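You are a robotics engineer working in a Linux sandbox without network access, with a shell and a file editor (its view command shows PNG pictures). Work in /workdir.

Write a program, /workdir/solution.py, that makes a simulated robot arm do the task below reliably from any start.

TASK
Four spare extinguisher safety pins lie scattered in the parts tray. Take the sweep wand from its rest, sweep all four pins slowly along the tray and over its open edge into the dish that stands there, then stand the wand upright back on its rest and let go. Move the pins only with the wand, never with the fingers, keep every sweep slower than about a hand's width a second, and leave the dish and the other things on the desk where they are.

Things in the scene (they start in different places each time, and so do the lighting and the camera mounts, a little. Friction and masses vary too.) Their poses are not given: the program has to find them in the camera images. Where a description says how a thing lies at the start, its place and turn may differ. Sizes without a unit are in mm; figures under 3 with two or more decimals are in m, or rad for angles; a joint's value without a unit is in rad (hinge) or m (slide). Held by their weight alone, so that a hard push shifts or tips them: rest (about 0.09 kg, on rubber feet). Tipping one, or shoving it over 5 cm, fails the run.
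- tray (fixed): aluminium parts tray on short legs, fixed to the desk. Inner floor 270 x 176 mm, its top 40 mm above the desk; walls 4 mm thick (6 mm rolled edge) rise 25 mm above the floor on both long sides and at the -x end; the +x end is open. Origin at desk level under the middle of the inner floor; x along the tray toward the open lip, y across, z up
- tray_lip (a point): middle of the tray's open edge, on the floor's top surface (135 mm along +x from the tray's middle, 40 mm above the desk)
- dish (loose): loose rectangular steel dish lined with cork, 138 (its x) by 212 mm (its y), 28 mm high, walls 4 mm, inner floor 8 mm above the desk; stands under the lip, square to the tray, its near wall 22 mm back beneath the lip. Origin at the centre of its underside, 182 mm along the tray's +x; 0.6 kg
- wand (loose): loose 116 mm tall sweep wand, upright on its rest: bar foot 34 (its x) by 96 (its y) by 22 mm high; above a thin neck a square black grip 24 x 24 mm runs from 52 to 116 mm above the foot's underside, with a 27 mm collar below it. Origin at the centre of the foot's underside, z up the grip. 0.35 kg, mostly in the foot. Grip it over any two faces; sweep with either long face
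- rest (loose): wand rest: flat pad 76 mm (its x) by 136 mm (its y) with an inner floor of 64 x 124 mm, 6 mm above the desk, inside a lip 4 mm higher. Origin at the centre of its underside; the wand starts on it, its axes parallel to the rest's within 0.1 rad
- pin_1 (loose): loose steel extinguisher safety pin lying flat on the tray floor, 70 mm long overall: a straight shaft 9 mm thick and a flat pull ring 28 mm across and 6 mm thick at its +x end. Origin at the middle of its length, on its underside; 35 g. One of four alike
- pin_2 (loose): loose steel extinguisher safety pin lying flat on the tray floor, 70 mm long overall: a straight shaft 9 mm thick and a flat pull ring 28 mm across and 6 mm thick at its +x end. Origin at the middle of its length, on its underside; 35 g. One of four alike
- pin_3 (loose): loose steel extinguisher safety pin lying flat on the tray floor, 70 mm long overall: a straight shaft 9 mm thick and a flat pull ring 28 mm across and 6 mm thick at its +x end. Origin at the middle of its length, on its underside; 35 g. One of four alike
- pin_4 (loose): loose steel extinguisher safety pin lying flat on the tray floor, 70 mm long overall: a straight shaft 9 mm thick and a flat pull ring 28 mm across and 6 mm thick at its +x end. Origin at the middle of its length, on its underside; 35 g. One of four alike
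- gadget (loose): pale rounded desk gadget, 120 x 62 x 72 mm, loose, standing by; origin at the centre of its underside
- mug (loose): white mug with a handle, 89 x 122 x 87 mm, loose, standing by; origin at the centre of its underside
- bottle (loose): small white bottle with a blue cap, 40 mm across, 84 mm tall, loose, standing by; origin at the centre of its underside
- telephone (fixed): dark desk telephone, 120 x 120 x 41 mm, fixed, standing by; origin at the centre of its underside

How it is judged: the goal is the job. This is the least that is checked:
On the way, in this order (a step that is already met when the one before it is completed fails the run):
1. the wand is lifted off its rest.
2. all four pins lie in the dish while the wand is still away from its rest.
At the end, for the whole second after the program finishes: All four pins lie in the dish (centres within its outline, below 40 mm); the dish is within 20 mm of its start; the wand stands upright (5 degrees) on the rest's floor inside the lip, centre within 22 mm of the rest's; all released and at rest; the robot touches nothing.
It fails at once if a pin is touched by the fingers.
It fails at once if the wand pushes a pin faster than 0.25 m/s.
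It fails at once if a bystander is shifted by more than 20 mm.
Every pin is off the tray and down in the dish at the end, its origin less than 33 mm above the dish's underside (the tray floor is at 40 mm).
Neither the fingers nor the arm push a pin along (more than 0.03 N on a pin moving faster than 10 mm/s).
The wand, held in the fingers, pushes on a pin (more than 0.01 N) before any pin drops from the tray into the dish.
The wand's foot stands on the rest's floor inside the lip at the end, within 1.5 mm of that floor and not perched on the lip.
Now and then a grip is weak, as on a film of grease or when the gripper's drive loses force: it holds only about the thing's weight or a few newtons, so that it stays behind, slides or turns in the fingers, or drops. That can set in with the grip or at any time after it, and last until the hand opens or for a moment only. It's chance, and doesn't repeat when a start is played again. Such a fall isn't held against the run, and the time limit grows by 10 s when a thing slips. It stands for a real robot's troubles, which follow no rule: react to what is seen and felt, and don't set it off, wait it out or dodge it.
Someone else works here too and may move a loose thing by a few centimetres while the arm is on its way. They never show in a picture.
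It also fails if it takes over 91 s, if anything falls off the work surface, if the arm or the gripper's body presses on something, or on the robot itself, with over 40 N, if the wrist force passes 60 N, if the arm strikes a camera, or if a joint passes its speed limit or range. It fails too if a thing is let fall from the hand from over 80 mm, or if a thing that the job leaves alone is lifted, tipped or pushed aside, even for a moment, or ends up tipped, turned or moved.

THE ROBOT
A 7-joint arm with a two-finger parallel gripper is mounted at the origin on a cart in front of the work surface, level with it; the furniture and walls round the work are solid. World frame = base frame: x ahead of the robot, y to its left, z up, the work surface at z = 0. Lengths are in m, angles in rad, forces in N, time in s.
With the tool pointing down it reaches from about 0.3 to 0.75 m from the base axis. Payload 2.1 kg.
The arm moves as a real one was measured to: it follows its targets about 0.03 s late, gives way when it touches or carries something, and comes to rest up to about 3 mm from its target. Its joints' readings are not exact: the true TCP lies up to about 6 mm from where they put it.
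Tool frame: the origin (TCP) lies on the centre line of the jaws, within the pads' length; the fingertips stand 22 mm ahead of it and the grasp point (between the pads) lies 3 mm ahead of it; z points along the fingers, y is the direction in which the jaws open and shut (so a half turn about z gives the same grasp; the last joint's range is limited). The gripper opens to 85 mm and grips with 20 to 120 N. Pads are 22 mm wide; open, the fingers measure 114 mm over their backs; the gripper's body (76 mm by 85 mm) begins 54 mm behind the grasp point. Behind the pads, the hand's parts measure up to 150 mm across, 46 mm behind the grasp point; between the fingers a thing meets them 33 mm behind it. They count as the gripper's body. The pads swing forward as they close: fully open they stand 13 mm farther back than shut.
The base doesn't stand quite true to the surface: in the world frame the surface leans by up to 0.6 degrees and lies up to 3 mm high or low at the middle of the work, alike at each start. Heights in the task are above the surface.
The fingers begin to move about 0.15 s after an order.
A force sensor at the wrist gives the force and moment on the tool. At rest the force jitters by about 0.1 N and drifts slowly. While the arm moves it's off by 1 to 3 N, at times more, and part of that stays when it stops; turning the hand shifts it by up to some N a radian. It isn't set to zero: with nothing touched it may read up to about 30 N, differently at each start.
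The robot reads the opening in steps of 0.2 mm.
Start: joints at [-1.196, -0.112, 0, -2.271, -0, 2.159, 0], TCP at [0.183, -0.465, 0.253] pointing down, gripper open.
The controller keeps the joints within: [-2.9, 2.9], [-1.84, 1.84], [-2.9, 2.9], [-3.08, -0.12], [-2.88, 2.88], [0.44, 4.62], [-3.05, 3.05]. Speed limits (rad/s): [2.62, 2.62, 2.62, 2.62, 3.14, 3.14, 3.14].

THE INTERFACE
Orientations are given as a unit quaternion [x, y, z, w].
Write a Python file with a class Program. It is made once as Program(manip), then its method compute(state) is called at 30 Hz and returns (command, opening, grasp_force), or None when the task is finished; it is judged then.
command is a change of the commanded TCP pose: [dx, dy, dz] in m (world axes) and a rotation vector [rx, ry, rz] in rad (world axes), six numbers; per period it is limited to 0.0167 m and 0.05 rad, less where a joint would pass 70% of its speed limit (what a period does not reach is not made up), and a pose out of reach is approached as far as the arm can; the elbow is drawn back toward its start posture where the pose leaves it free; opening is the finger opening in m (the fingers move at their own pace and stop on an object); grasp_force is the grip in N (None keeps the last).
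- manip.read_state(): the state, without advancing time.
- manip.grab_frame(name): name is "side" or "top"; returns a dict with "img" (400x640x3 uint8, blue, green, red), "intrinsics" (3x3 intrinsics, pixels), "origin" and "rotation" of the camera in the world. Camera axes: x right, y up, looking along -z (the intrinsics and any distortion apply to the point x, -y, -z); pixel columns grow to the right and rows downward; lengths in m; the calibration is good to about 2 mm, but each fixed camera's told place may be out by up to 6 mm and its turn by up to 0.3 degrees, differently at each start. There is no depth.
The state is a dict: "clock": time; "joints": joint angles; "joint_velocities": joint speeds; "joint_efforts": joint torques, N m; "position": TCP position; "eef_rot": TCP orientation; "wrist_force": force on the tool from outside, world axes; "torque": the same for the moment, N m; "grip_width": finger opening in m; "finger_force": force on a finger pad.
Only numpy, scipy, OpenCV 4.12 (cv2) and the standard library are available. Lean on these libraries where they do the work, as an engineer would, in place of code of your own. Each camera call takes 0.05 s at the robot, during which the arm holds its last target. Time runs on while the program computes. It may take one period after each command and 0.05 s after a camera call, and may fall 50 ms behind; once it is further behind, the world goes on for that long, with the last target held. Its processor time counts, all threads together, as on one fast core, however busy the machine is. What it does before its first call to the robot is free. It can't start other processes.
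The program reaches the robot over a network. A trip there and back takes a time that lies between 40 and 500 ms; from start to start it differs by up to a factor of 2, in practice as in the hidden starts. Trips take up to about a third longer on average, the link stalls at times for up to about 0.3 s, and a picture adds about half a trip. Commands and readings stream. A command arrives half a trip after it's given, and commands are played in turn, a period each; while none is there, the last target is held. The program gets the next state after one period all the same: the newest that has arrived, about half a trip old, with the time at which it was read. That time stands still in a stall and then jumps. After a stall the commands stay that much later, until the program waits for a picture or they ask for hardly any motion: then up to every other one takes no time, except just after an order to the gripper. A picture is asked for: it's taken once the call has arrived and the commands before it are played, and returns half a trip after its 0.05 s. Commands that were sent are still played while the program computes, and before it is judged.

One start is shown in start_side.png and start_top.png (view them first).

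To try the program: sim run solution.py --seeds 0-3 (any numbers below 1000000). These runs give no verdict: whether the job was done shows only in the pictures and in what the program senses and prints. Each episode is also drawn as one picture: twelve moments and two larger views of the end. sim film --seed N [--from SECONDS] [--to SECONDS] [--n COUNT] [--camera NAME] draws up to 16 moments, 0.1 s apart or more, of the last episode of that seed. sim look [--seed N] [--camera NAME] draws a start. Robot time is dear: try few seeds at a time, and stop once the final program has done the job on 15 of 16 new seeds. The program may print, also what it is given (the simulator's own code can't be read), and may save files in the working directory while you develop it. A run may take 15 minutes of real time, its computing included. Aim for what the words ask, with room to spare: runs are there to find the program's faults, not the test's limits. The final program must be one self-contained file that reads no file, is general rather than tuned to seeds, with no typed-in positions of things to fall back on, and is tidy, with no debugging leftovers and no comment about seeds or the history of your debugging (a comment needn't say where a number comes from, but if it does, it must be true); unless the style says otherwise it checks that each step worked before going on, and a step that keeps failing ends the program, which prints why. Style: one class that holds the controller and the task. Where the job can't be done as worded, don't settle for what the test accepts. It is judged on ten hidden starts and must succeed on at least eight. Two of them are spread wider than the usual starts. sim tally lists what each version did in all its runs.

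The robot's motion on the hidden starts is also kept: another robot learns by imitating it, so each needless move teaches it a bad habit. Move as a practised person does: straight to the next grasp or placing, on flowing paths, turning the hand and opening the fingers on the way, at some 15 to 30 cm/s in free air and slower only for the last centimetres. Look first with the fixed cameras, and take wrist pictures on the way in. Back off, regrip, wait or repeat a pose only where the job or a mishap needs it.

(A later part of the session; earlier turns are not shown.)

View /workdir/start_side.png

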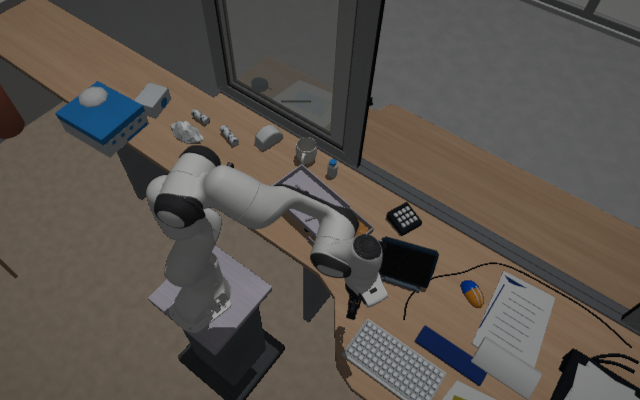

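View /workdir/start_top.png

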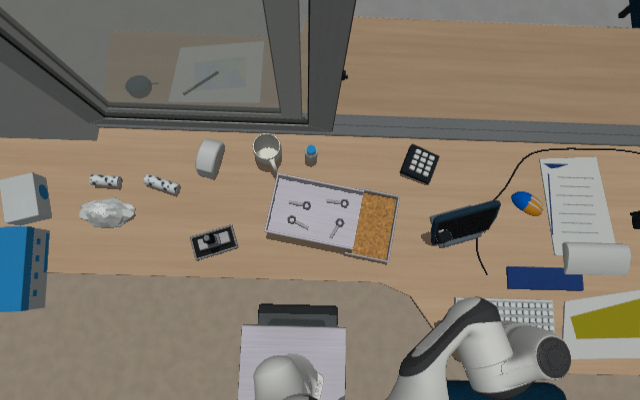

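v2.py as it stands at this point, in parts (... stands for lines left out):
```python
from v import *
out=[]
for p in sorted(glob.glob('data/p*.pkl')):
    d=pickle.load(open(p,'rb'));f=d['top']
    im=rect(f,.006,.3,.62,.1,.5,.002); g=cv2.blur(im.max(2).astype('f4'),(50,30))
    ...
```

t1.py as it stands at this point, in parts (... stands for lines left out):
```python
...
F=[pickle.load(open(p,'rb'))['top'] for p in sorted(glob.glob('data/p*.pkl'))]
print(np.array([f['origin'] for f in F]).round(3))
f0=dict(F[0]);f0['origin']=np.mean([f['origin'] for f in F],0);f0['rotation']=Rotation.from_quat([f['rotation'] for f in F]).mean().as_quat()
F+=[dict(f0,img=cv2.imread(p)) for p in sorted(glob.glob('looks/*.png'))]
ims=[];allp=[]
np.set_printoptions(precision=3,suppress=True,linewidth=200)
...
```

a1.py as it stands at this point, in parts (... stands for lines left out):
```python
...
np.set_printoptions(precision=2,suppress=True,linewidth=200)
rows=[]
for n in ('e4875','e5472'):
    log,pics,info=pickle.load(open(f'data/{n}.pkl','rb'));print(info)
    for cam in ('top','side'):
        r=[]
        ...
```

```bash
cd /workdir; cat > solution.py <<'E'
"""Sweep four safety pins from the tray into the dish with the wand, and put the wand back.

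The top camera finds the tray, the pins, the rest and the wand. The cameras and the arm disagree
by up to a centimetre, so the wand first feels for a corner of the tray. Each stroke is chosen
with a planar pushing model, because a pin close to the back wall leaves no room for the foot
behind it and has to be scooped out from the side. The tray is looked at after every stroke.

Planar poses are (x, y, yaw), hand poses (x, y, z, yaw) with the tool pointing down; SI units.
"""
import time
from collections import deque

import cv2
import numpy as np
from scipy.optimize import minimize
from scipy.spatial.transform import Rotation

# Sizes of things; the _X and _Y values are half lengths.
TRAY_X, TRAY_Y, TRAY_FLOOR, TRAY_RIM = 0.135, 0.088, 0.040, 0.065
DISH_FAR, DISH_Y, DISH_FLOOR = 0.247, 0.102, 0.008
REST_X, REST_Y, REST_FLOOR = 0.032, 0.062, 0.006
FOOT_X, FOOT_Y, FOOT_TOP, WAND_TOP = 0.017, 0.048, 0.022, 0.116
RING_AT, RING_R, TIP_AT, SHAFT_R = 0.021, 0.014, -0.0305, 0.0045
PIN_GYRATION = 0.023
PIN_COUNT = 4

# Hand.
GRIP_HEIGHT = 0.097      # TCP above the foot's underside
OPENING, GRIP_FORCE = 0.058, 100.0
HOVER = 0.072            # above the grasp: the fingertips clear the wand's top
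CARRY = 0.060            # foot above the tray floor: it clears the walls and the bystanders
SKIM = 0.015             # foot above the tray floor: over the pins but between the walls

# Motion.
DT = 1 / 30
METRIC = np.array([1, 1, 1, 0.2])      # a radian of turn counts as 0.2 m of travel
ACCELERATION = 0.7
FREE_SPEED, LOWER_SPEED, FEEL_SPEED = 0.27, 0.07, 0.022
SWEEP_SPEED, LIP_SPEED = 0.07, 0.05
TOUCH_FORCE, PRESS_FORCE, JAM_FORCE = 2.2, 1.5, 8.0

# Strokes.
WALL_GAP = 0.0025
STROKE_END = 0.129       # the face passes the lip while the wand can still stand on the tray
MAX_STROKES, MAX_MISHAPS, LAST_STROKE_TIME = 8, 5, 72.0
PLANNING_SLICE = 0.018   # processor time per control period
CURVE_STEPS, LANE_STEPS = 34, 26

# The arm's modified Denavit-Hartenberg rows (a, d, alpha), used to tell what it hides.
ARM_DH = [(0, 0.333, 0), (0, 0, -np.pi / 2), (0, 0.316, np.pi / 2), (0.0825, 0, np.pi / 2),
          (-0.0825, 0.384, -np.pi / 2), (0, 0, np.pi / 2), (0.088, 0, np.pi / 2)]
# Capsules round the arm: link index, both ends in that link's frame, radius.
ARM_CAPSULES = [(1, (0, 0, -0.075), (0, 0, 0.075), 0.07), (2, (0, 0, -0.316), (0, 0, -0.07), 0.07),
                (3, (0, 0, -0.06), (0, 0, 0.06), 0.066), (3, (0, 0, 0.03), (-0.0825, 0.09, 0), 0.066),
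                (4, (0, 0, -0.29), (0, 0.01, -0.21), 0.064), (4, (0, 0.06, -0.2), (0, 0.09, 0), 0.046),
                (4, (0, -0.005, 0), (0, 0.08, 0), 0.056), (5, (0, 0, 0), (0.088, 0, 0), 0.05),
                (6, (0, 0, -0.04), (0, 0, 0.17), 0.05), (6, (0.02, 0.02, 0.08), (0.05, 0.05, 0.08), 0.036)]


class Program:
    """Controller and task. Each step of the task is a generator that yields once per period.

    A mishap that the task recovers from is an InterruptedError; a RuntimeError ends the program.
    """

    def __init__(self, manip):
        self.manip = manip
        self.rng = np.random.default_rng(0)
        self.task = self.run()
        self.state = None
        self.pose = None                  # commanded hand pose
        self.velocity = np.zeros(4)
        self.trim = np.zeros(3)           # commanded less measured position when at rest
        self.opening = OPENING
        self.forces = deque(maxlen=6)
        self.force_zero = np.zeros(3)

        self.tray = self.rest = self.wand = None     # planar poses, as the top camera has them
        self.wand_base = REST_FLOOR       # height of what the wand stands on
        self.rest_contrast = None
        self.side_shift = np.zeros(3)     # brings the side camera into line with the top one
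        self.pins = None                  # poses in the tray's frame; None when unknown
        self.planner = self.stroke = None
        self.strokes_made = 0

        # The arm's x and y less the camera's, and the wand's offset along the pads.
        self.offsets = np.zeros(3)
        self.offsets_cov = np.diag([0.005, 0.005, 0.0]) ** 2
        self.holding = self.watch_grip_force = False
        self.weak_periods = 0
        self.floor = None                 # measured TCP height with the foot on the tray floor
        self.high_landing = None

    # ------------------------------------------------------------------ controller

    def compute(self, state):
        self.state = state
        self.forces.append(np.array(state["wrist_force"]))
        if self.pose is None:
            axis = Rotation.from_quat(state["eef_rot"]).apply([1, 0, 0])
            self.pose = np.r_[state["position"], np.arctan2(axis[1], axis[0])]
        before = self.pose
        self.think()
        try:
            next(self.task)
        except StopIteration:
            return None
        except RuntimeError as reason:
            print(f"Stopped at {state['clock']:.1f} s: {reason}")
            return None
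        change = self.pose - before
        return np.r_[change[:3], 0, 0, change[3]], self.opening, GRIP_FORCE

    def think(self):
        """Give the stroke planner its share of this period."""
        deadline = time.process_time() + PLANNING_SLICE
        while self.planner is not None and time.process_time() < deadline:
            try:
                next(self.planner)
            except StopIteration as done:
                self.planner, self.stroke = None, done.value

    def report(self, text):
        print(f"{self.state['clock']:5.1f} s  {text}")

    def step(self, pose):
        """Command one period, then check that the wand is still firmly held."""
        self.velocity = (pose - self.pose) / DT
        self.pose = pose
        yield
        if not self.holding:
            return
        if self.state["grip_width"] < 0.016:
            self.holding = False
            raise InterruptedError("the wand slipped out of the fingers")
        self.weak_periods = 0 if self.grip_is_firm() else self.weak_periods + 1
        if self.watch_grip_force and self.weak_periods > 5:
            raise InterruptedError("the grip has gone slack")

    def grip_is_firm(self):
        return 0.020 < self.state["grip_width"] < 0.027 and self.state["finger_force"] > GRIP_FORCE / 2

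    def hold_until(self, done, timeout):
        for _ in range(round(timeout / DT)):
            if done():
                return True
            yield from self.step(self.pose)
        return done()

    def throttle(self, max_lead):
        """Share of full speed that keeps the command within `max_lead` of the measured hand.

        This bounds the force of a contact that the link reports late.
        """
        lead = np.linalg.norm(self.pose[:3] - self.trim - self.state["position"])
        return np.clip((max_lead - lead) / 0.003, 0, 1)

    def glide(self, goal, speed=FREE_SPEED, near=0.0, until=None, max_lead=0.12):
        """Move the hand to `goal`, or only to within `near` so as to flow into the next move.

        Returns True if `until` cut the move short.
        """
        blocked = 0
        while until is None or not until():
            gap = (goal - self.pose) * METRIC
            distance = np.linalg.norm(gap)
            if distance <= max(near, 1e-4):
                return False
            share = self.throttle(max_lead)
            blocked = blocked + 1 if share < 0.05 else 0
            if blocked * DT > 2:
                raise RuntimeError("the arm does not follow its commands")
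            pace = min(speed * share, 0.8 * np.sqrt(2 * ACCELERATION * distance), distance / DT)
            change = gap / distance * pace - self.velocity * METRIC
            change *= min(1, ACCELERATION * DT / max(np.linalg.norm(change), 1e-9))
            yield from self.step(self.pose + (self.velocity + change / METRIC) * DT)
        return True

    def at_height(self, z):
        """The present command with the measured TCP at height z."""
        return np.r_[self.pose[:2], z + self.trim[2], self.pose[3]]

    def rise_to(self, z, near=0.0):
        if z > self.pose[2] - self.trim[2]:
            yield from self.glide(self.at_height(z), near=near)

    def tare(self):
        self.force_zero = np.median(self.forces, axis=0)

    def felt(self):
        return (self.forces[-1] + self.forces[-2]) / 2 - self.force_zero

    def lower(self, goal, speed, near=0.0, force=TOUCH_FORCE):
        """Move down to `goal`; returns the measured TCP height if something is met on the way."""
        met = yield from self.glide(goal, speed, near, lambda: self.felt()[2] > force,
                                    max_lead=0.006 + 0.19 * speed)
        if not met:
            return None
        self.velocity = np.zeros(4)
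        return self.state["position"][2]

    # ------------------------------------------------------------------ frames

    @staticmethod
    def heading(yaw):
        return np.array([np.cos(yaw), np.sin(yaw)])

    @staticmethod
    def place(poses, points):
        """World coordinates (..., n, 3) of points (n, 3) given in frames at planar poses."""
        poses = np.asarray(poses, float)[..., None, :]
        c, s = np.cos(poses[..., 2]), np.sin(poses[..., 2])
        x = poses[..., 0] + c * points[:, 0] - s * points[:, 1]
        y = poses[..., 1] + s * points[:, 0] + c * points[:, 1]
        return np.stack([x, y, np.broadcast_to(points[:, 2], x.shape)], -1)

    @staticmethod
    def local(pose, points):
        """The x and y of world points in the frame at a planar pose."""
        c, s = np.cos(pose[2]), np.sin(pose[2])
        return (points[..., :2] - pose[:2]) @ np.array([[c, -s], [s, c]])

    def grid(self, pose, xs, ys, z):
        points = np.stack(np.meshgrid(xs, ys, [z], indexing="ij"), -1).reshape(-1, 3)
        return self.place(pose, points).reshape(len(xs), len(ys), 3)

    def hand_over(self, xy, yaw, z):
        """Hand command that puts the wand's axis over a point seen by the camera."""
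        xy = xy + self.offsets[:2] - self.offsets[2] * self.heading(yaw)
        return np.r_[np.r_[xy, z] + self.trim, yaw]

    def hand_at(self, spot, z):
        """Hand command for the wand at a planar pose, by the shorter turn the last joint allows."""
        bearing = np.arctan2(spot[1], spot[0])
        yaws = spot[2] + np.pi / 2 + np.pi * np.arange(-4, 4)
        yaws = yaws[abs(yaws - bearing) < 2.6]
        return self.hand_over(spot[:2], yaws[abs(yaws - self.pose[3]).argmin()], z)

    def hand_in_tray(self, foot, height):
        """Hand command for a foot pose in the tray's frame, `height` above the floor."""
        square = self.tray[2] % np.pi - np.pi / 2
        xy = self.place(self.tray, np.array([foot]))[0, :2]
        return self.hand_over(xy, square + foot[2], self.floor + height)

    def measured_foot(self):
        """Where the joints put the foot, in the arm's frame."""
        turn = Rotation.from_quat(self.state["eef_rot"])
        return self.state["position"] + turn.apply([self.offsets[2], 0, GRIP_HEIGHT])

    def foot_in_tray(self):
        return self.local(self.tray, self.measured_foot()[:2] - self.offsets[:2])

    # ------------------------------------------------------------------ cameras

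    def look(self, name):
        """Take a picture: its camera model, log brightness, warmth and what the arm leaves free."""
        frame = self.manip.grab_frame(name)
        self.state = self.manip.read_state()
        self.velocity = np.zeros(4)
        return self.view_of(frame, self.side_shift * (name == "side"))

    def view_of(self, frame, shift):
        image = frame["img"].astype(np.float32) + 4
        view = {"eye": frame["origin"] + shift, "K": frame["intrinsics"],
                "axes": Rotation.from_quat(frame["rotation"]).as_matrix(),
                "light": np.log(cv2.transform(image, np.full((1, 3), 1 / 3))),
                "warmth": np.log(image[..., 2] / image[..., 0])}
        free = np.ones(image.shape[:2], np.uint8)
        for ends, radius in self.arm_capsules():
            a, b = np.rint(self.project(view, ends)).astype(int)
            depth = -((ends - view["eye"]) @ view["axes"][:, 2]).max()
            cv2.line(free, a, b, 0, round(2 * radius * view["K"][0, 0] / depth))
        view["free"] = free.astype(np.float32)
        return view

    def arm_capsules(self):
        links, origin, turn = [], np.zeros(3), Rotation.identity()
        for (a, d, alpha), angle in zip(ARM_DH, self.state["joints"]):
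            origin = origin + turn.apply([a, -d * np.sin(alpha), d * np.cos(alpha)])
            turn = turn * Rotation.from_euler("XZ", [alpha, angle])
            links.append((origin, turn))
        capsules = [(links[i][0] + links[i][1].apply([a, b]), r) for i, a, b, r in ARM_CAPSULES]
        hand = [((0, side * 0.045, -0.065), (0, side * self.state["grip_width"] / 2, 0.01), 0.02)
                for side in (-1, 1)]
        if self.holding:
            hand += [((0, 0, 0), (0, 0, 0.085), 0.02), ((-0.04, 0, 0.086), (0.04, 0, 0.086), 0.026)]
        turn = Rotation.from_quat(self.state["eef_rot"])
        return capsules + [(self.state["position"] + turn.apply([a, b]), r) for a, b, r in hand]

    @staticmethod
    def project(view, points):
        q, k = (points - view["eye"]) @ view["axes"], view["K"]
        return np.stack([k[0, 2] - k[0, 0] * q[..., 0] / q[..., 2],
                         k[1, 2] + k[1, 1] * q[..., 1] / q[..., 2]], -1).astype(np.float32)

    def sample(self, view, channel, points):
        return cv2.remap(view[channel], self.project(view, points), None, cv2.INTER_LINEAR,
                         borderMode=cv2.BORDER_REPLICATE)

    @staticmethod
    def edge(a, b, z, spacing=0.004):
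        """Pairs of points (2, n, 3) astride the edge from a to b, the left-hand ones first."""
        a, b = np.array(a), np.array(b)
        length = np.linalg.norm(b - a)
        line = np.linspace(a, b, round(length / spacing) + 2)[1:-1]
        left = 0.003 * np.array([a[1] - b[1], b[0] - a[0]]) / length
        return np.stack([np.c_[line + side, np.full(len(line), z)] for side in (left, -left)])

    def tray_edges(self, eye):
        """The grey tray's outline against the warmer desk and cork, seen from `eye` (tray frame)."""
        side, back = TRAY_Y + 0.005, -TRAY_X - 0.005
        heights = np.where([eye[1] > side, eye[1] < -side, eye[0] < back], TRAY_FLOOR, TRAY_RIM)
        return [self.edge((back, side), (0.11, side), heights[0]),
                self.edge((0.11, -side), (back, -side), heights[1]),
                self.edge((back, -side), (back, side), heights[2]),
                self.edge((TRAY_X, 0.085), (TRAY_X, -0.085), TRAY_FLOOR)]

    def rest_edges(self):
        """The light lip round the rest's dark floor: end, side, end, side."""
        corners = np.array([(-1, 1), (1, 1), (1, -1), (-1, -1), (-1, 1)]) * [REST_X, REST_Y]
        return [self.edge(a, b, REST_FLOOR + 0.003) for a, b in zip(corners, corners[1:])]

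    def wand_edges(self, base):
        """Both light ends of the foot, and the light cap on the black grip."""
        edges = []
        for sign in (1, -1):
            corners = sign * np.array([(FOOT_X, 0.02), (FOOT_X, FOOT_Y), (-FOOT_X, FOOT_Y), (-FOOT_X, 0.02)])
            edges += [self.edge(a, b, base + FOOT_TOP, 0.003) for a, b in zip(corners, corners[1:])]
        circle = self.heading(np.arange(16) * np.pi / 8).T
        return edges + [np.stack([np.c_[r * circle, np.full(16, base + WAND_TOP)] for r in (0.006, 0.012)])]

    def contrasts(self, view, channel, pairs, poses):
        """Saturated contrast across each pair of points at each pose, and whether it is in view."""
        high, low = self.place(poses, pairs[0]), self.place(poses, pairs[1])
        seen = self.sample(view, "free", high) > 0.99
        return seen * np.tanh((self.sample(view, channel, high) - self.sample(view, channel, low)) / 0.6), seen

    def fit(self, view, channel, edges, pose, reach=0.008, turn=0.1):
        """The pose near `pose` where the edges show the most contrast, and that contrast."""
        pairs, scale = np.concatenate(edges, 1), np.array([reach, reach, turn])

        def score(steps):
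            return self.contrasts(view, channel, pairs, pose + np.atleast_2d(steps) * scale)[0].mean(-1)

        steps = np.stack(np.meshgrid(*[np.linspace(-1, 1, 5)] * 3), -1).reshape(-1, 3)
        start = steps[score(steps).argmax()]
        best = minimize(lambda step: -float(score(step)[0]), start, method="Nelder-Mead",
                        options={"initial_simplex": start + 0.3 * np.eye(4, 3), "xatol": 0.02, "fatol": 1e-3})
        return pose + best.x * scale, -best.fun

    def search(self, view, channel, z, template, size, yaws, count):
        """The best few poses within the arm's reach for a template of weighted regions."""
        cell = 0.005
        xs, ys = np.arange(0.2, 0.85, cell), np.arange(-0.6, 0.65, cell)
        points = self.grid((0, 0, 0), xs, ys, z)
        image = self.sample(view, channel, points)
        image[self.sample(view, "free", points) < 0.99] = np.median(image)
        axis = np.arange(-round(size / cell), round(size / cell) + 1) * cell
        window = np.stack(np.meshgrid(axis, axis, indexing="ij"), -1)
        responses = []
        for yaw in yaws:
            x, y = self.local(np.array([0, 0, yaw]), window).transpose(2, 0, 1)
            kernel = sum(weight * region / region.sum() for weight, region in template(x, abs(y)))
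            responses.append(cv2.filter2D(image, -1, kernel.astype(np.float32)))
        responses = np.array(responses)
        best, poses = responses.max(0), []
        for _ in range(count):
            i, j = np.unravel_index(best.argmax(), best.shape)
            poses.append(np.array([xs[i], ys[j], yaws[responses[:, i, j].argmax()]]))
            cv2.circle(best, (int(j), int(i)), 10, -9, -1)
        return poses

    def find_tray(self, view):
        def template(x, y):
            floor = (abs(x) < TRAY_X) & (y < TRAY_Y)
            cork = (x > TRAY_X) & (x < DISH_FAR) & (y < DISH_Y)
            return (-2, floor), (1, cork), (1, (x > -0.165) & (x < TRAY_X) & (y < 0.12) & ~floor)

        pose = self.search(view, "warmth", TRAY_FLOOR, template, 0.27, np.arange(36) * np.pi / 18, 1)[0]
        for reach, turn in ((0.01, 0.1), (0.003, 0.03)):
            edges = self.tray_edges(self.local(pose, view["eye"]))
            pose, contrast = self.fit(view, "warmth", edges, pose, reach, turn)
        if contrast < 0.25:
            raise RuntimeError("the tray and the dish at its lip are not to be seen")
        self.tray = pose

    def find_rest(self, view):
        def template(x, y):
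            floor = (abs(x) < REST_X) & (y < REST_Y)
            foot = (abs(x) < FOOT_X + 0.002) & (y < FOOT_Y + 0.002)
            return (-1, floor & ~foot), (1, (abs(x) < REST_X + 0.01) & (y < REST_Y + 0.01) & ~floor)

        poses = self.search(view, "light", REST_FLOOR, template, 0.085, np.arange(18) * np.pi / 18, 6)
        if self.rest is not None:
            poses = [pose for pose in poses if np.linalg.norm(pose[:2] - self.rest[:2]) < 0.12]
        fits = [self.fit(view, "light", self.rest_edges(), pose) for pose in poses]
        pose, contrast = max(fits, key=lambda fit: fit[1], default=(None, 0))
        if contrast < 0.35:
            raise RuntimeError("the wand's rest is not to be seen")
        self.rest, self.rest_contrast = pose, contrast

    def find_wand(self, view):
        pose, contrast = self.fit(view, "light", self.wand_edges(REST_FLOOR), self.rest, 0.012, 0.15)
        if contrast < 0.6 * self.rest_contrast:
            raise RuntimeError("the wand is not to be seen standing upright")
        self.wand, self.wand_base = pose, REST_FLOOR

    def edge_contrasts(self, views, edges, pose):
        """Each edge's best contrast in the views that show enough of it; NaN where none does."""
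        result = []
        for pairs in edges:
            looks = [self.contrasts(view, "light", pairs, pose[None]) for view in views]
            result.append(max((c[seen].mean() for c, seen in looks if seen.sum() >= 4), default=np.nan))
        return np.array(result)

    def rest_in_place(self, views):
        """Whether what the arm leaves visible of the rest is where it was."""
        contrast = self.edge_contrasts(views, self.rest_edges(), self.rest)
        sharp = contrast > 0.3 * self.rest_contrast
        return sharp[0::2].any() and sharp[1::2].any()

    def wand_in_place(self, views):
        """Whether an end of the foot shows where the wand should stand on the rest."""
        contrast = self.edge_contrasts(views, self.wand_edges(REST_FLOOR), self.wand)[:6].reshape(2, 3)
        sharp = contrast > 0.12 * self.rest_contrast
        return (sharp[:, 1] & (sharp[:, 0] | sharp[:, 2])).any()

    def dark_marks(self, view, xs, ys, z):
        """How much darker than its surroundings each grid point of the tray's frame is."""
        points = self.grid(self.tray, xs, ys, z)
        image = self.sample(view, "light", points)
        disc = cv2.getStructuringElement(cv2.MORPH_ELLIPSE, (11, 11))
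        return cv2.morphologyEx(image, cv2.MORPH_BLACKHAT, disc), self.sample(view, "free", points) > 0.99

    def find_rings(self, dark, cell, allowed):
        """Grid indices of the pull rings: dark most of the way round a lighter middle."""
        shifted = [cv2.warpAffine(dark, np.c_[np.eye(2), offset], dark.shape[::-1])
                   for offset in self.heading(np.arange(12) * np.pi / 6).T * 0.0105 / cell]
        response = (np.sort(shifted, 0)[1:5].mean(0) - 0.5 * dark) * allowed
        rings = []
        while len(rings) < PIN_COUNT and response.max() > 0.15:
            i, j = np.unravel_index(response.argmax(), response.shape)
            rings.append((i, j))
            cv2.circle(response, (int(j), int(i)), round(0.019 / cell), 0, -1)
        return np.array(rings, int).reshape(-1, 2)

    def find_pins(self, views, expected=()):
        """Pins on the tray: those the views show, and expected ones whose place is hidden."""
        cell, z = 0.0015, TRAY_FLOOR + 0.005
        xs, ys = np.arange(-TRAY_X, TRAY_X + 0.03, cell), np.arange(-TRAY_Y, TRAY_Y, cell)
        x, y = np.meshgrid(xs, ys, indexing="ij")
        dark, shown = np.zeros(x.shape, np.float32), np.zeros(x.shape, bool)
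        for view in views:
            marks, free = self.dark_marks(view, xs, ys, z)
            eye, up = self.local(self.tray, view["eye"]), (TRAY_RIM - z) / (view["eye"][2] - z)
            free &= (abs(y + up * (eye[1] - y)) < TRAY_Y + 0.002) & (x + up * (eye[0] - x) > -TRAY_X - 0.002)
            dark[free & ~shown] = marks[free & ~shown]
            shown |= free
        centres = (abs(y) < TRAY_Y - 0.011) & (x > 0.011 - TRAY_X) & (x < TRAY_X + 0.006)
        rings = self.find_rings(dark, cell, centres)
        for i, j in rings:
            cv2.circle(dark, (int(j), int(i)), round(0.016 / cell), 0, -1)

        corner, angles = np.array([xs[0], ys[0]]), np.arange(90) * np.pi / 45
        shaft = self.grid((0, 0, 0), np.arange(0.017, 0.056, 0.002), np.linspace(-0.006, 0.006, 9), 0)
        pins = []
        for centre in corner + rings * cell:
            points = self.place(np.c_[np.tile(centre, (90, 1)), angles], shaft.reshape(-1, 3))[..., :2]
            pixels = ((points - corner) / cell)[..., ::-1].astype(np.float32)
            marks = cv2.remap(dark, pixels, None, cv2.INTER_LINEAR)
            marks *= (abs(points[..., 1]) < TRAY_Y - 0.005) & (points[..., 0] > 0.005 - TRAY_X)
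            angle = angles[np.sqrt(marks.reshape(90, -1, 9).mean(2)).mean(1).argmax()]
            pins.append(np.r_[centre + RING_AT * self.heading(angle), angle + np.pi])

        sure = cv2.erode(shown.astype(np.uint8), np.ones((11, 11), np.uint8))
        for pin in expected:
            ring = pin[:2] + RING_AT * self.heading(pin[2])
            i, j = ((ring - corner) / cell).astype(int).clip(0, np.array(sure.shape) - 1)
            if not sure[i, j] and all(np.linalg.norm(pin[:2] - other[:2]) > 0.03 for other in pins):
                pins.append(pin)
        pins = np.array(pins[:PIN_COUNT]).reshape(-1, 3)
        pins[:, 0] = np.minimum(pins[:, 0], TRAY_X - 0.002)
        return pins

    def align_side_camera(self, top, side):
        """Shift the side camera so that it sees the pins' rings where the top camera does."""
        a, b = [pins[:, :2] + RING_AT * self.heading(pins[:, 2]).T
                for pins in (self.find_pins([top]), self.find_pins([side]))]
        gaps = (a[:, None] - b[None]).reshape(-1, 2)
        gaps = gaps[np.linalg.norm(gaps, axis=1) < 0.022]
        if len(gaps):
            shift = self.place((0, 0, self.tray[2]), np.r_[np.median(gaps, 0), 0][None])[0]
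            self.side_shift, side["eye"] = self.side_shift + shift, side["eye"] + shift

    def note_pins(self, pins):
        """Take note of the pins on the tray and start planning the next stroke."""
        self.pins, self.stroke = pins, None
        self.planner = self.plan_stroke(pins) if len(pins) else None

    # ------------------------------------------------------------------ stroke planning

@@PLAN@@
    def plan_stroke(self, pins):
        """Evolve strokes; returns the best one's foot path and the pins it should leave behind."""
        # Each trial is an error of the foot's pose and a friction between foot and pin.
        trials = np.array([[0, 0, 0, 0.35], [0.002, 0.003, 0.02, 0.15], [0.002, -0.003, -0.02, 0.6],
                           [-0.002, 0.002, -0.02, 0.7], [-0.001, -0.002, 0.02, 0.2]])
        spread = np.array([0.006, 0.008, 0.15, 0.015, 0.015, 0.2, 0.02, 0.012])
        genes = self.random_strokes(pins, 1200)
        cost, ends = yield from self.stroke_costs(genes, pins, trials[:1])
        for parents in (60, 30, 16, 10, 8, 8):
            best = genes[np.argsort(cost)[:parents]]
            young = best[self.rng.integers(parents, size=140)]
            young = young + (self.rng.normal(size=young.shape) * spread * (self.rng.random(young.shape) < 0.5)
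                             * self.rng.uniform(0.2, 1.3, (len(young), 1)))
            genes = np.r_[best, young]
            cost, ends = yield from self.stroke_costs(genes, pins, trials)
        k = cost.argmin()
        path, left = self.stroke_paths(genes[k:k + 1])[:, 0], ends[k][ends[k, :, 0] < TRAY_X]
        return path, left.astype(float)

    # ------------------------------------------------------------------ task

    def run(self):
        view = self.look("top")
        self.find_tray(view)
        self.find_rest(view)
        self.find_wand(view)
        for _ in range(MAX_MISHAPS + 1):
            try:
                if self.holding:
                    yield from self.regrip()
                else:
                    yield from self.fetch_wand()
                yield from self.clear_tray()
                yield from self.put_wand_back()
            except InterruptedError as mishap:
                self.report(mishap)
                self.watch_grip_force = False
                if not self.holding:
                    self.wand = None
                continue
            if len(self.pins):
                raise RuntimeError(f"{len(self.pins)} pin(s) still on the tray after {self.strokes_made} strokes")
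            self.report("done: the tray is clear and the wand stands on its rest")
            return
        raise RuntimeError("handling the wand keeps failing")

    def hand_spot(self):
        return self.pose[:2] - self.offsets[:2]

    def step_aside(self, spot):
        """Swing the arm out of the top camera's view of a spot, and look."""
        high = TRAY_FLOOR + GRIP_HEIGHT + HOVER + 0.03
        yield from self.rise_to(high, near=0.03)
        bearing = np.arctan2(spot[1], spot[0]) + np.interp(spot[1], [0, 0.25], [0.5, 0.25])
        turn = bearing - np.arctan2(self.pose[1], self.pose[0])
        radius = np.clip(np.linalg.norm(spot[:2]), 0.4, 0.6)
        yield from self.glide(np.r_[radius * self.heading(bearing), high, self.pose[3] + turn])
        return self.look("top")

    def look_both(self):
        views = [self.look("top"), self.look("side")]
        self.trim = np.clip(self.pose[:3] - self.state["position"], -0.003, 0.003)
        return views

    def fetch_wand(self):
        """Go to the wand, make sure from above that it has not been moved, and grip it."""
        self.opening, self.offsets[2] = OPENING, 0
        for _ in range(3):
            if self.wand is None:
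                view = yield from self.step_aside(self.hand_spot())
                self.find_rest(view)
                self.find_wand(view)
            hover = self.hand_at(self.wand, self.wand_base + GRIP_HEIGHT + HOVER)
            middle = (self.pose + hover) / 2
            if np.linalg.norm(middle[:2]) < 0.36 and np.linalg.norm(hover[:2] - self.pose[:2]) > 0.4:
                middle[:2] *= 0.38 / np.linalg.norm(middle[:2])       # keep clear of the arm's own base
                yield from self.glide(middle, near=0.12)
            yield from self.glide(hover)
            if self.wand_base != REST_FLOOR:
                break
            views = self.look_both()
            self.align_side_camera(*views)
            self.note_pins(self.find_pins(views))
            if self.rest_in_place(views) and self.wand_in_place(views):
                break
            self.report("the wand is not where it was")
            self.wand = None
        else:
            raise RuntimeError("the wand is never where it was seen")
        if self.strokes_made == 0 and self.pins is not None and len(self.pins) < PIN_COUNT:
            self.report(f"only {len(self.pins)} pins are to be seen on the tray")

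        self.tare()
        grasp = self.hand_at(self.wand, self.wand_base + GRIP_HEIGHT)
        if (yield from self.lower(grasp, 0.1, force=6.0)) is not None:
            raise InterruptedError("the fingers came down on something")
        yield from self.close_fingers(self.wand_base)
        # The pads centre the wand across the jaws only; along them it keeps the arm's offset.
        pads = self.heading(self.pose[3])
        self.offsets[2] = (self.wand[:2] + self.offsets[:2] - self.state["position"][:2]) @ pads
        spread = np.r_[np.eye(2), [pads]]
        self.offsets_cov = spread @ self.offsets_cov[:2, :2] @ spread.T + np.diag([0, 0, 0.002]) ** 2

    def close_fingers(self, base):
        self.opening = 0.0
        if not (yield from self.hold_until(self.grip_is_firm, 1.5)):
            raise InterruptedError("the fingers did not close firmly on the wand")
        self.holding = self.watch_grip_force = True
        self.floor, self.high_landing = self.state["position"][2] - base + TRAY_FLOOR, None

    def open_fingers(self):
        self.holding, self.opening = False, OPENING
        if not (yield from self.hold_until(lambda: self.state["grip_width"] > 0.04, 2.0)):
            raise RuntimeError("the fingers do not open")

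    def carry_to(self, goal):
        """Lift the wand clear of the walls and take it over to `goal`, ready to go down."""
        if np.linalg.norm(goal[:2] - self.pose[:2]) > 0.01:
            yield from self.rise_to(self.floor + CARRY, near=0.018)
        yield from self.glide(np.r_[goal[:2], self.floor + CARRY + self.trim[2], goal[3]], near=0.012)

    def set_down(self, goal):
        """Lower the wand from above `goal`, where it should touch down, until it does."""
        self.tare()
        touch = yield from self.lower(goal + [0, 0, 0.009, 0], LOWER_SPEED, near=0.002, force=3.0)
        if touch is None:
            touch = yield from self.lower(goal - [0, 0, 0.012, 0], FEEL_SPEED)
        if touch is not None:
            yield from self.glide(self.at_height(touch), LOWER_SPEED)
        return touch

    def regrip(self):
        """Stand the wand on the nearest clear, level place and take a fresh grip of it."""
        base, foot = TRAY_FLOOR, self.foot_in_tray()
        over_tray = abs(foot[0]) < TRAY_X and abs(foot[1]) < TRAY_Y
        if not (over_tray and self.state["position"][2] < self.floor + 0.003):
            base, goal = REST_FLOOR, self.hand_at(self.rest, self.floor - TRAY_FLOOR + REST_FLOOR)
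            if over_tray and self.pins is not None and len(self.pins):
                spots = self.inside_walls(self.rng.uniform([-0.11, -0.07, -1], [0.1, 0.07, 1], (500, 3)), 0.015)
                room = np.minimum(self.clearance(spots, self.pins), 0.02)
                best = (room - 0.05 * np.linalg.norm(spots[:, :2] - foot, axis=1)).argmax()
                if room[best] > 0.01:
                    base, goal = TRAY_FLOOR, self.hand_in_tray(spots[best], 0)
            yield from self.carry_to(goal)
            yield from self.set_down(goal)
        yield from self.open_fingers()
        yield from self.glide(self.at_height(base + GRIP_HEIGHT), LOWER_SPEED)
        yield from self.close_fingers(base)
        self.offsets_cov[2, 2] += 0.005 ** 2
        self.pins = None

    def look_from_rest(self):
        """Look from above the rest, where the arm hides nothing of the tray."""
        goal = self.hand_at(self.rest, self.floor + CARRY)
        yield from self.carry_to(goal)
        yield from self.glide(goal)
        views = self.look_both()
        self.note_pins(self.find_pins(views))
        return views

    def clear_tray(self):
        """Make strokes until a full view shows no pin on the tray; ends above the rest."""
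        while True:
            go_on = self.strokes_made < MAX_STROKES and self.state["clock"] < LAST_STROKE_TIME
            if go_on and self.pins is not None and len(self.pins):
                yield from self.make_stroke()
                continue
            views = yield from self.look_from_rest()
            if not (go_on and len(self.pins)):
                break
        if not self.rest_in_place(views):
            self.report("the rest is not where it was")
            self.find_rest((yield from self.step_aside(self.rest)))

    def make_stroke(self):
        yield from self.rise_to(self.floor + CARRY, near=0.018)
        rear = self.pins[self.pins[:, 0].argmin()]
        behind = self.inside_walls(np.array([rear[0] - 0.05, rear[1], 0]), 0.01)
        yield from self.glide(self.hand_in_tray(behind, CARRY), until=lambda: self.stroke is not None)
        if not (yield from self.hold_until(lambda: self.stroke is not None, 10.0)):
            raise RuntimeError("planning a stroke takes too long")
        path, left = self.stroke
        self.strokes_made += 1
        if not (yield from self.land(path[0])):
            self.pins = None
            return
        self.pins = None
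        if not (yield from self.sweep(path)):
            self.report("the stroke jammed")
            return
        yield from self.rise_to(self.floor + CARRY)
        self.note_pins(self.find_pins(self.look_both(), left))
        self.report(f"stroke {self.strokes_made}: {len(self.pins)} pin(s) left on the tray")

    def enter_tray(self, foot):
        """Bring the foot down between the walls to just above the pins; returns any contact height."""
        goal = self.hand_in_tray(foot, SKIM)
        yield from self.carry_to(goal)
        self.tare()
        return (yield from self.lower(goal, LOWER_SPEED, near=0.002, force=3.0))

    def feel_corner(self, side):
        """Touch a side wall and the back wall, and so learn the offsets. Returns the foot's pose."""
        corner = np.array([FOOT_X - TRAY_X, side * (TRAY_Y - FOOT_Y), 0])
        foot = corner + [0.013, -side * 0.018, 0]
        touch = yield from self.enter_tray(foot)
        if touch is not None:                        # on the rim: try further in
            yield from self.glide(self.at_height(touch + 0.008), LOWER_SPEED)
            foot += [0.012, -side * 0.012, 0]
            touch = yield from self.enter_tray(foot)
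        if touch is not None:                        # on the floor or on a pin
            self.high_landing = touch
            raise InterruptedError("the wand hangs lower than it was gripped")

        self.tare()
        rows, errors = [], []
        for axis, outward in ((1, side), (0, -1)):
            normal = outward * self.heading(self.tray[2] + axis * np.pi / 2)
            along = np.array([-normal[1], normal[0]])
            foot[axis] = corner[axis] + outward * 0.024

            def at_wall():
                return -self.felt()[:2] @ normal > TOUCH_FORCE + 0.8 * abs(self.felt()[:2] @ along)

            if not (yield from self.glide(self.hand_in_tray(foot, SKIM), FEEL_SPEED, until=at_wall, max_lead=0.012)):
                raise InterruptedError("the wand gives way at the tray's wall")
            foot[axis] = self.foot_in_tray()[axis]
            rows.append(np.r_[normal, -normal @ self.heading(self.pose[3])])
            errors.append(outward * (foot[axis] - corner[axis]) - 0.0004)
            foot[axis] -= outward * 0.004
            self.velocity = np.zeros(4)
            yield from self.glide(self.hand_in_tray(foot, SKIM), LOWER_SPEED, near=0.003)

        rows = np.array(rows)
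        gain = self.offsets_cov @ rows.T @ np.linalg.inv(rows @ self.offsets_cov @ rows.T + np.eye(2) * 0.0005 ** 2)
        self.offsets = self.offsets + gain @ errors
        self.offsets_cov = self.offsets_cov - gain @ rows @ self.offsets_cov
        return corner + [0.004, -side * 0.004, 0]

    def land(self, foot):
        """Set the foot on the tray floor at `foot`. Returns whether it got there."""
        touch = None
        if self.offsets_cov.trace() > 0.0045 ** 2:
            corner = yield from self.feel_corner(1 if foot[1] > 0 else -1)
            for waypoint in self.inside_walls(np.linspace(corner, foot, 12)[1:], 0.005):
                yield from self.glide(self.hand_in_tray(waypoint, SKIM), 0.2, near=0.012)
        else:
            touch = yield from self.enter_tray(self.inside_walls(foot, 0.007))
        if touch is None:
            yield from self.glide(self.hand_in_tray(foot, SKIM - 0.002), 0.2, near=0.001)
            self.tare()
            touch = yield from self.lower(self.hand_in_tray(foot, -0.012), FEEL_SPEED)
        if touch is None:
            raise InterruptedError("the wand does not reach the tray floor")

        # Touching down high means a pin underfoot or, if it happens twice alike, a slid wand.
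        high = touch - self.floor
        if high > 0.012:
            raise InterruptedError("the wand hangs lower than it was gripped")
        if high > 0.004 and (self.high_landing is None or abs(touch - self.high_landing) > 0.002):
            self.report("the foot came down on something")
            self.high_landing = touch
            return False
        self.floor, self.high_landing = touch, None
        return True

    def sweep(self, path):
        """Draw the foot along the path, lightly on the floor. Returns False if it jams."""
        moves = np.diff(path, axis=0)
        lengths = np.linalg.norm(moves[:, :2], axis=1) + np.hypot(FOOT_X, FOOT_Y) * abs(moves[:, 2])
        marks = np.r_[0, np.cumsum(lengths)]          # travel of the foot's fastest corner, at most
        height, press = self.pose[2] - self.trim[2] - self.floor, -0.0008
        travel, speed, drag, trail = 0.0, 0.0, self.felt()[:2], deque(maxlen=45)
        while travel < marks[-1]:
            to_go = marks[-1] - travel
            limit = min(np.interp(to_go, [0.04, 0.07], [LIP_SPEED, SWEEP_SPEED]), np.sqrt(0.4 * to_go) + 0.003)
            speed = min(speed + 0.2 * DT, limit * self.throttle(0.024))
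            travel += speed * DT
            if len(trail) > 10:
                press += 0.0006 * DT * np.clip(self.felt()[2] - PRESS_FORCE, -3, 6)
                press = np.clip(press, -0.004, 0.004)
            height += 0.4 * (press - height)
            foot = np.array([np.interp(travel, marks, column) for column in path.T])
            yield from self.step(self.hand_in_tray(foot, height))
            trail.append((travel, self.pose))
            drag = drag + 0.04 * (self.felt()[:2] - drag)
            stuck = len(trail) == trail.maxlen and travel - trail[0][0] < 0.003
            if stuck or np.linalg.norm(self.felt()[:2] - drag) > JAM_FORCE:
                self.velocity = np.zeros(4)
                back = np.array([np.interp(travel - 0.025, marks, column) for column in path.T])
                yield from self.glide(self.hand_in_tray(back, 0.002), SWEEP_SPEED)
                return False
        return True

    def put_wand_back(self):
        """Stand the wand on its rest, let go, draw back and check that it stands there."""
        goal = self.hand_at(self.rest, self.floor - TRAY_FLOOR + REST_FLOOR)
        yield from self.carry_to(goal)
        self.watch_grip_force = False
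        yield from self.set_down(goal)
        yield from self.open_fingers()
        yield from self.rise_to(REST_FLOOR + GRIP_HEIGHT + HOVER + 0.03)
        views, self.wand = self.look_both(), self.rest
        if self.rest_in_place(views) and self.wand_in_place(views):
            return
        view = yield from self.step_aside(self.rest)
        self.find_rest(view)
        self.find_wand(view)
        foot = np.array([(i * FOOT_X, j * FOOT_Y, 0) for i in (-1, 1) for j in (-1, 1)])
        if (abs(self.local(self.rest, self.place(self.wand, foot))) > [REST_X - 0.002, REST_Y - 0.002]).any():
            raise InterruptedError("the wand is not inside the rest's lip")
E
python3 - <<'E'
p=open('/workdir/plan.py').read()
p=p[p.index("    @staticmethod\n    def inside_walls"):p.index("    def plan_stroke")].rstrip()+"\n"
s=open('/workdir/solution.py').read().replace("@@PLAN@@",p)
open('/workdir/solution.py','w').write(s)
E
cat > t2.py <<'E'
from solution import *
import pickle,glob
np.set_printoptions(precision=3,suppress=True,linewidth=200)
D=[pickle.load(open(p,'rb')) for p in sorted(glob.glob('data/p*.pkl'))];F=[d['top'] for d in D]
f0=dict(F[0]);f0['origin']=np.mean([f['origin'] for f in F],0);f0['rotation']=Rotation.from_quat([f['rotation'] for f in F]).mean().as_quat()
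F+=[dict(f0,img=cv2.imread(p)) for p in sorted(glob.glob('looks/*.png'))]
ims=[];S=[]
for n,f in enumerate(F):
    p=Program(None);p.state=D[0]['st'];t=time.process_time();v=p.view_of(f,0);p.find_tray(v);p.find_rest(v);p.find_wand(v);t=time.process_time()-t
    pins=p.find_pins([v])
    S.append([t,len(pins),p.fit(v,'warmth',p.tray_edges(p.local(p.tray,v['eye'])),p.tray,.002,.01)[1],p.rest_contrast,p.fit(v,'light',p.wand_edges(.006),p.wand)[1]/p.rest_contrast,*abs(p.wand-p.rest)])
    im=cv2.remap(f['img'],p.project(v,p.grid(p.tray,np.arange(-.15,.16,.001),np.arange(-.105,.105,.001),.065)),None,cv2.INTER_CUBIC)
    cv2.rectangle(im,(12,10),(198,285),(0,255,0));ims.append(im)
S=np.array(S);print(S.min(0),S.max(0))
cv2.imwrite('m0.png',np.vstack([np.hstack(ims[i:i+9]) for i in range(0,36,9)]))
ims=[]
for n in ('e4875','e5472'):
    log,pics,info=pickle.load(open(f'data/{n}.pkl','rb'));p=Program(None)
    for k,d in pics.items():
        p.state=d['st'];p.holding=k in('lift','over','corner','end');V=[p.view_of(d[c],p.side_shift*(c=='side')) for c in('top','side')]
        if k=='start': p.find_tray(V[0]);p.find_rest(V[0]);p.find_wand(V[0]);continue
        if k=='hover': p.align_side_camera(*V);print(p.side_shift)
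        print(k,len(p.find_pins(V)),p.edge_contrasts(V,p.rest_edges(),p.rest),p.edge_contrasts(V,p.wand_edges(.006),p.wand))
        if k in('hover','lift','end'):
          for c,v in zip(('top','side'),V):
            im=d[c]['img'].copy();im[cv2.morphologyEx(v['free'],cv2.MORPH_GRADIENT,np.ones((2,2)))>0]=(0,0,255)
            ims.append(cv2.resize(im[90:300,130:440],None,fx=1.5,fy=1.5))
cv2.imwrite('m1.png',np.vstack([np.hstack(ims[i:i+4]) for i in range(0,12,4)]))
E
python3 t2.py
```

View /workdir/m0.png

View /workdir/m1.png

```text
[0.192 4.    0.405 0.676 0.761 0.    0.    0.   ] [0.278 4.    0.668 0.981 1.079 0.007 0.008 0.113]
[0.001 0.001 0.   ]
hover 4 [0.963 0.963   nan 0.934] [0.942 0.918 0.965   nan   nan   nan   nan]
down 4 [0.963 0.967   nan 0.959] [0.305 0.924 0.97    nan   nan   nan   nan]
closed 4 [0.965 0.972   nan 0.957] [0.292 0.931 0.981   nan   nan   nan   nan]
lift 4 [0.961 0.962   nan 0.951] [-0.012 -0.023    nan    nan    nan    nan    nan]
over 3 [0.527 0.958 0.977 0.955] [-0.001  0.003 -0.549 -0.032  0.011 -0.042 -0.   ]
corner 3 [0.522 0.956 0.978 0.955] [   nan -0.014 -0.577 -0.013  0.009 -0.03  -0.037]
end 3 [0.961 0.963 0.979 0.954] [ 0.018  0.003 -0.015 -0.014 -0.023  0.043  0.009]
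done 4 [0.966 0.961   nan 0.932] [ 0.886  0.888  0.969  0.038    nan    nan -0.271]
[ 0.005 -0.003  0.   ]
hover 4 [0.805 0.967 0.978 0.961] [0.466 0.501 0.624 0.958 0.947 0.979   nan]
down 4 [0.943 0.969 0.975 0.968] [  nan   nan   nan 0.128 0.947 0.984   nan]
closed 4 [0.777 0.959 0.982 0.895] [  nan   nan 0.548 0.131 0.949 0.913   nan]
lift 4 [0.938 0.958 0.979 0.901] [   nan -0.899 -0.177  0.011 -0.231    nan    nan]
over 4 [0.984 0.956 0.83  0.894] [ 0.064 -0.011  0.047  0.009  0.003 -0.03   0.   ]
corner 4 [0.983 0.956 0.822 0.898] [-0.044 -0.011 -0.056 -0.011  0.027 -0.162  0.082]
end 4 [0.983 0.96  0.972 0.9  ] [ 0.053  0.015 -0.044 -0.052  0.019 -0.025  0.042]
done 4 [  nan 0.966 0.978 0.899] [0.574 0.552 0.666 0.976 0.939 0.974 0.013]
```

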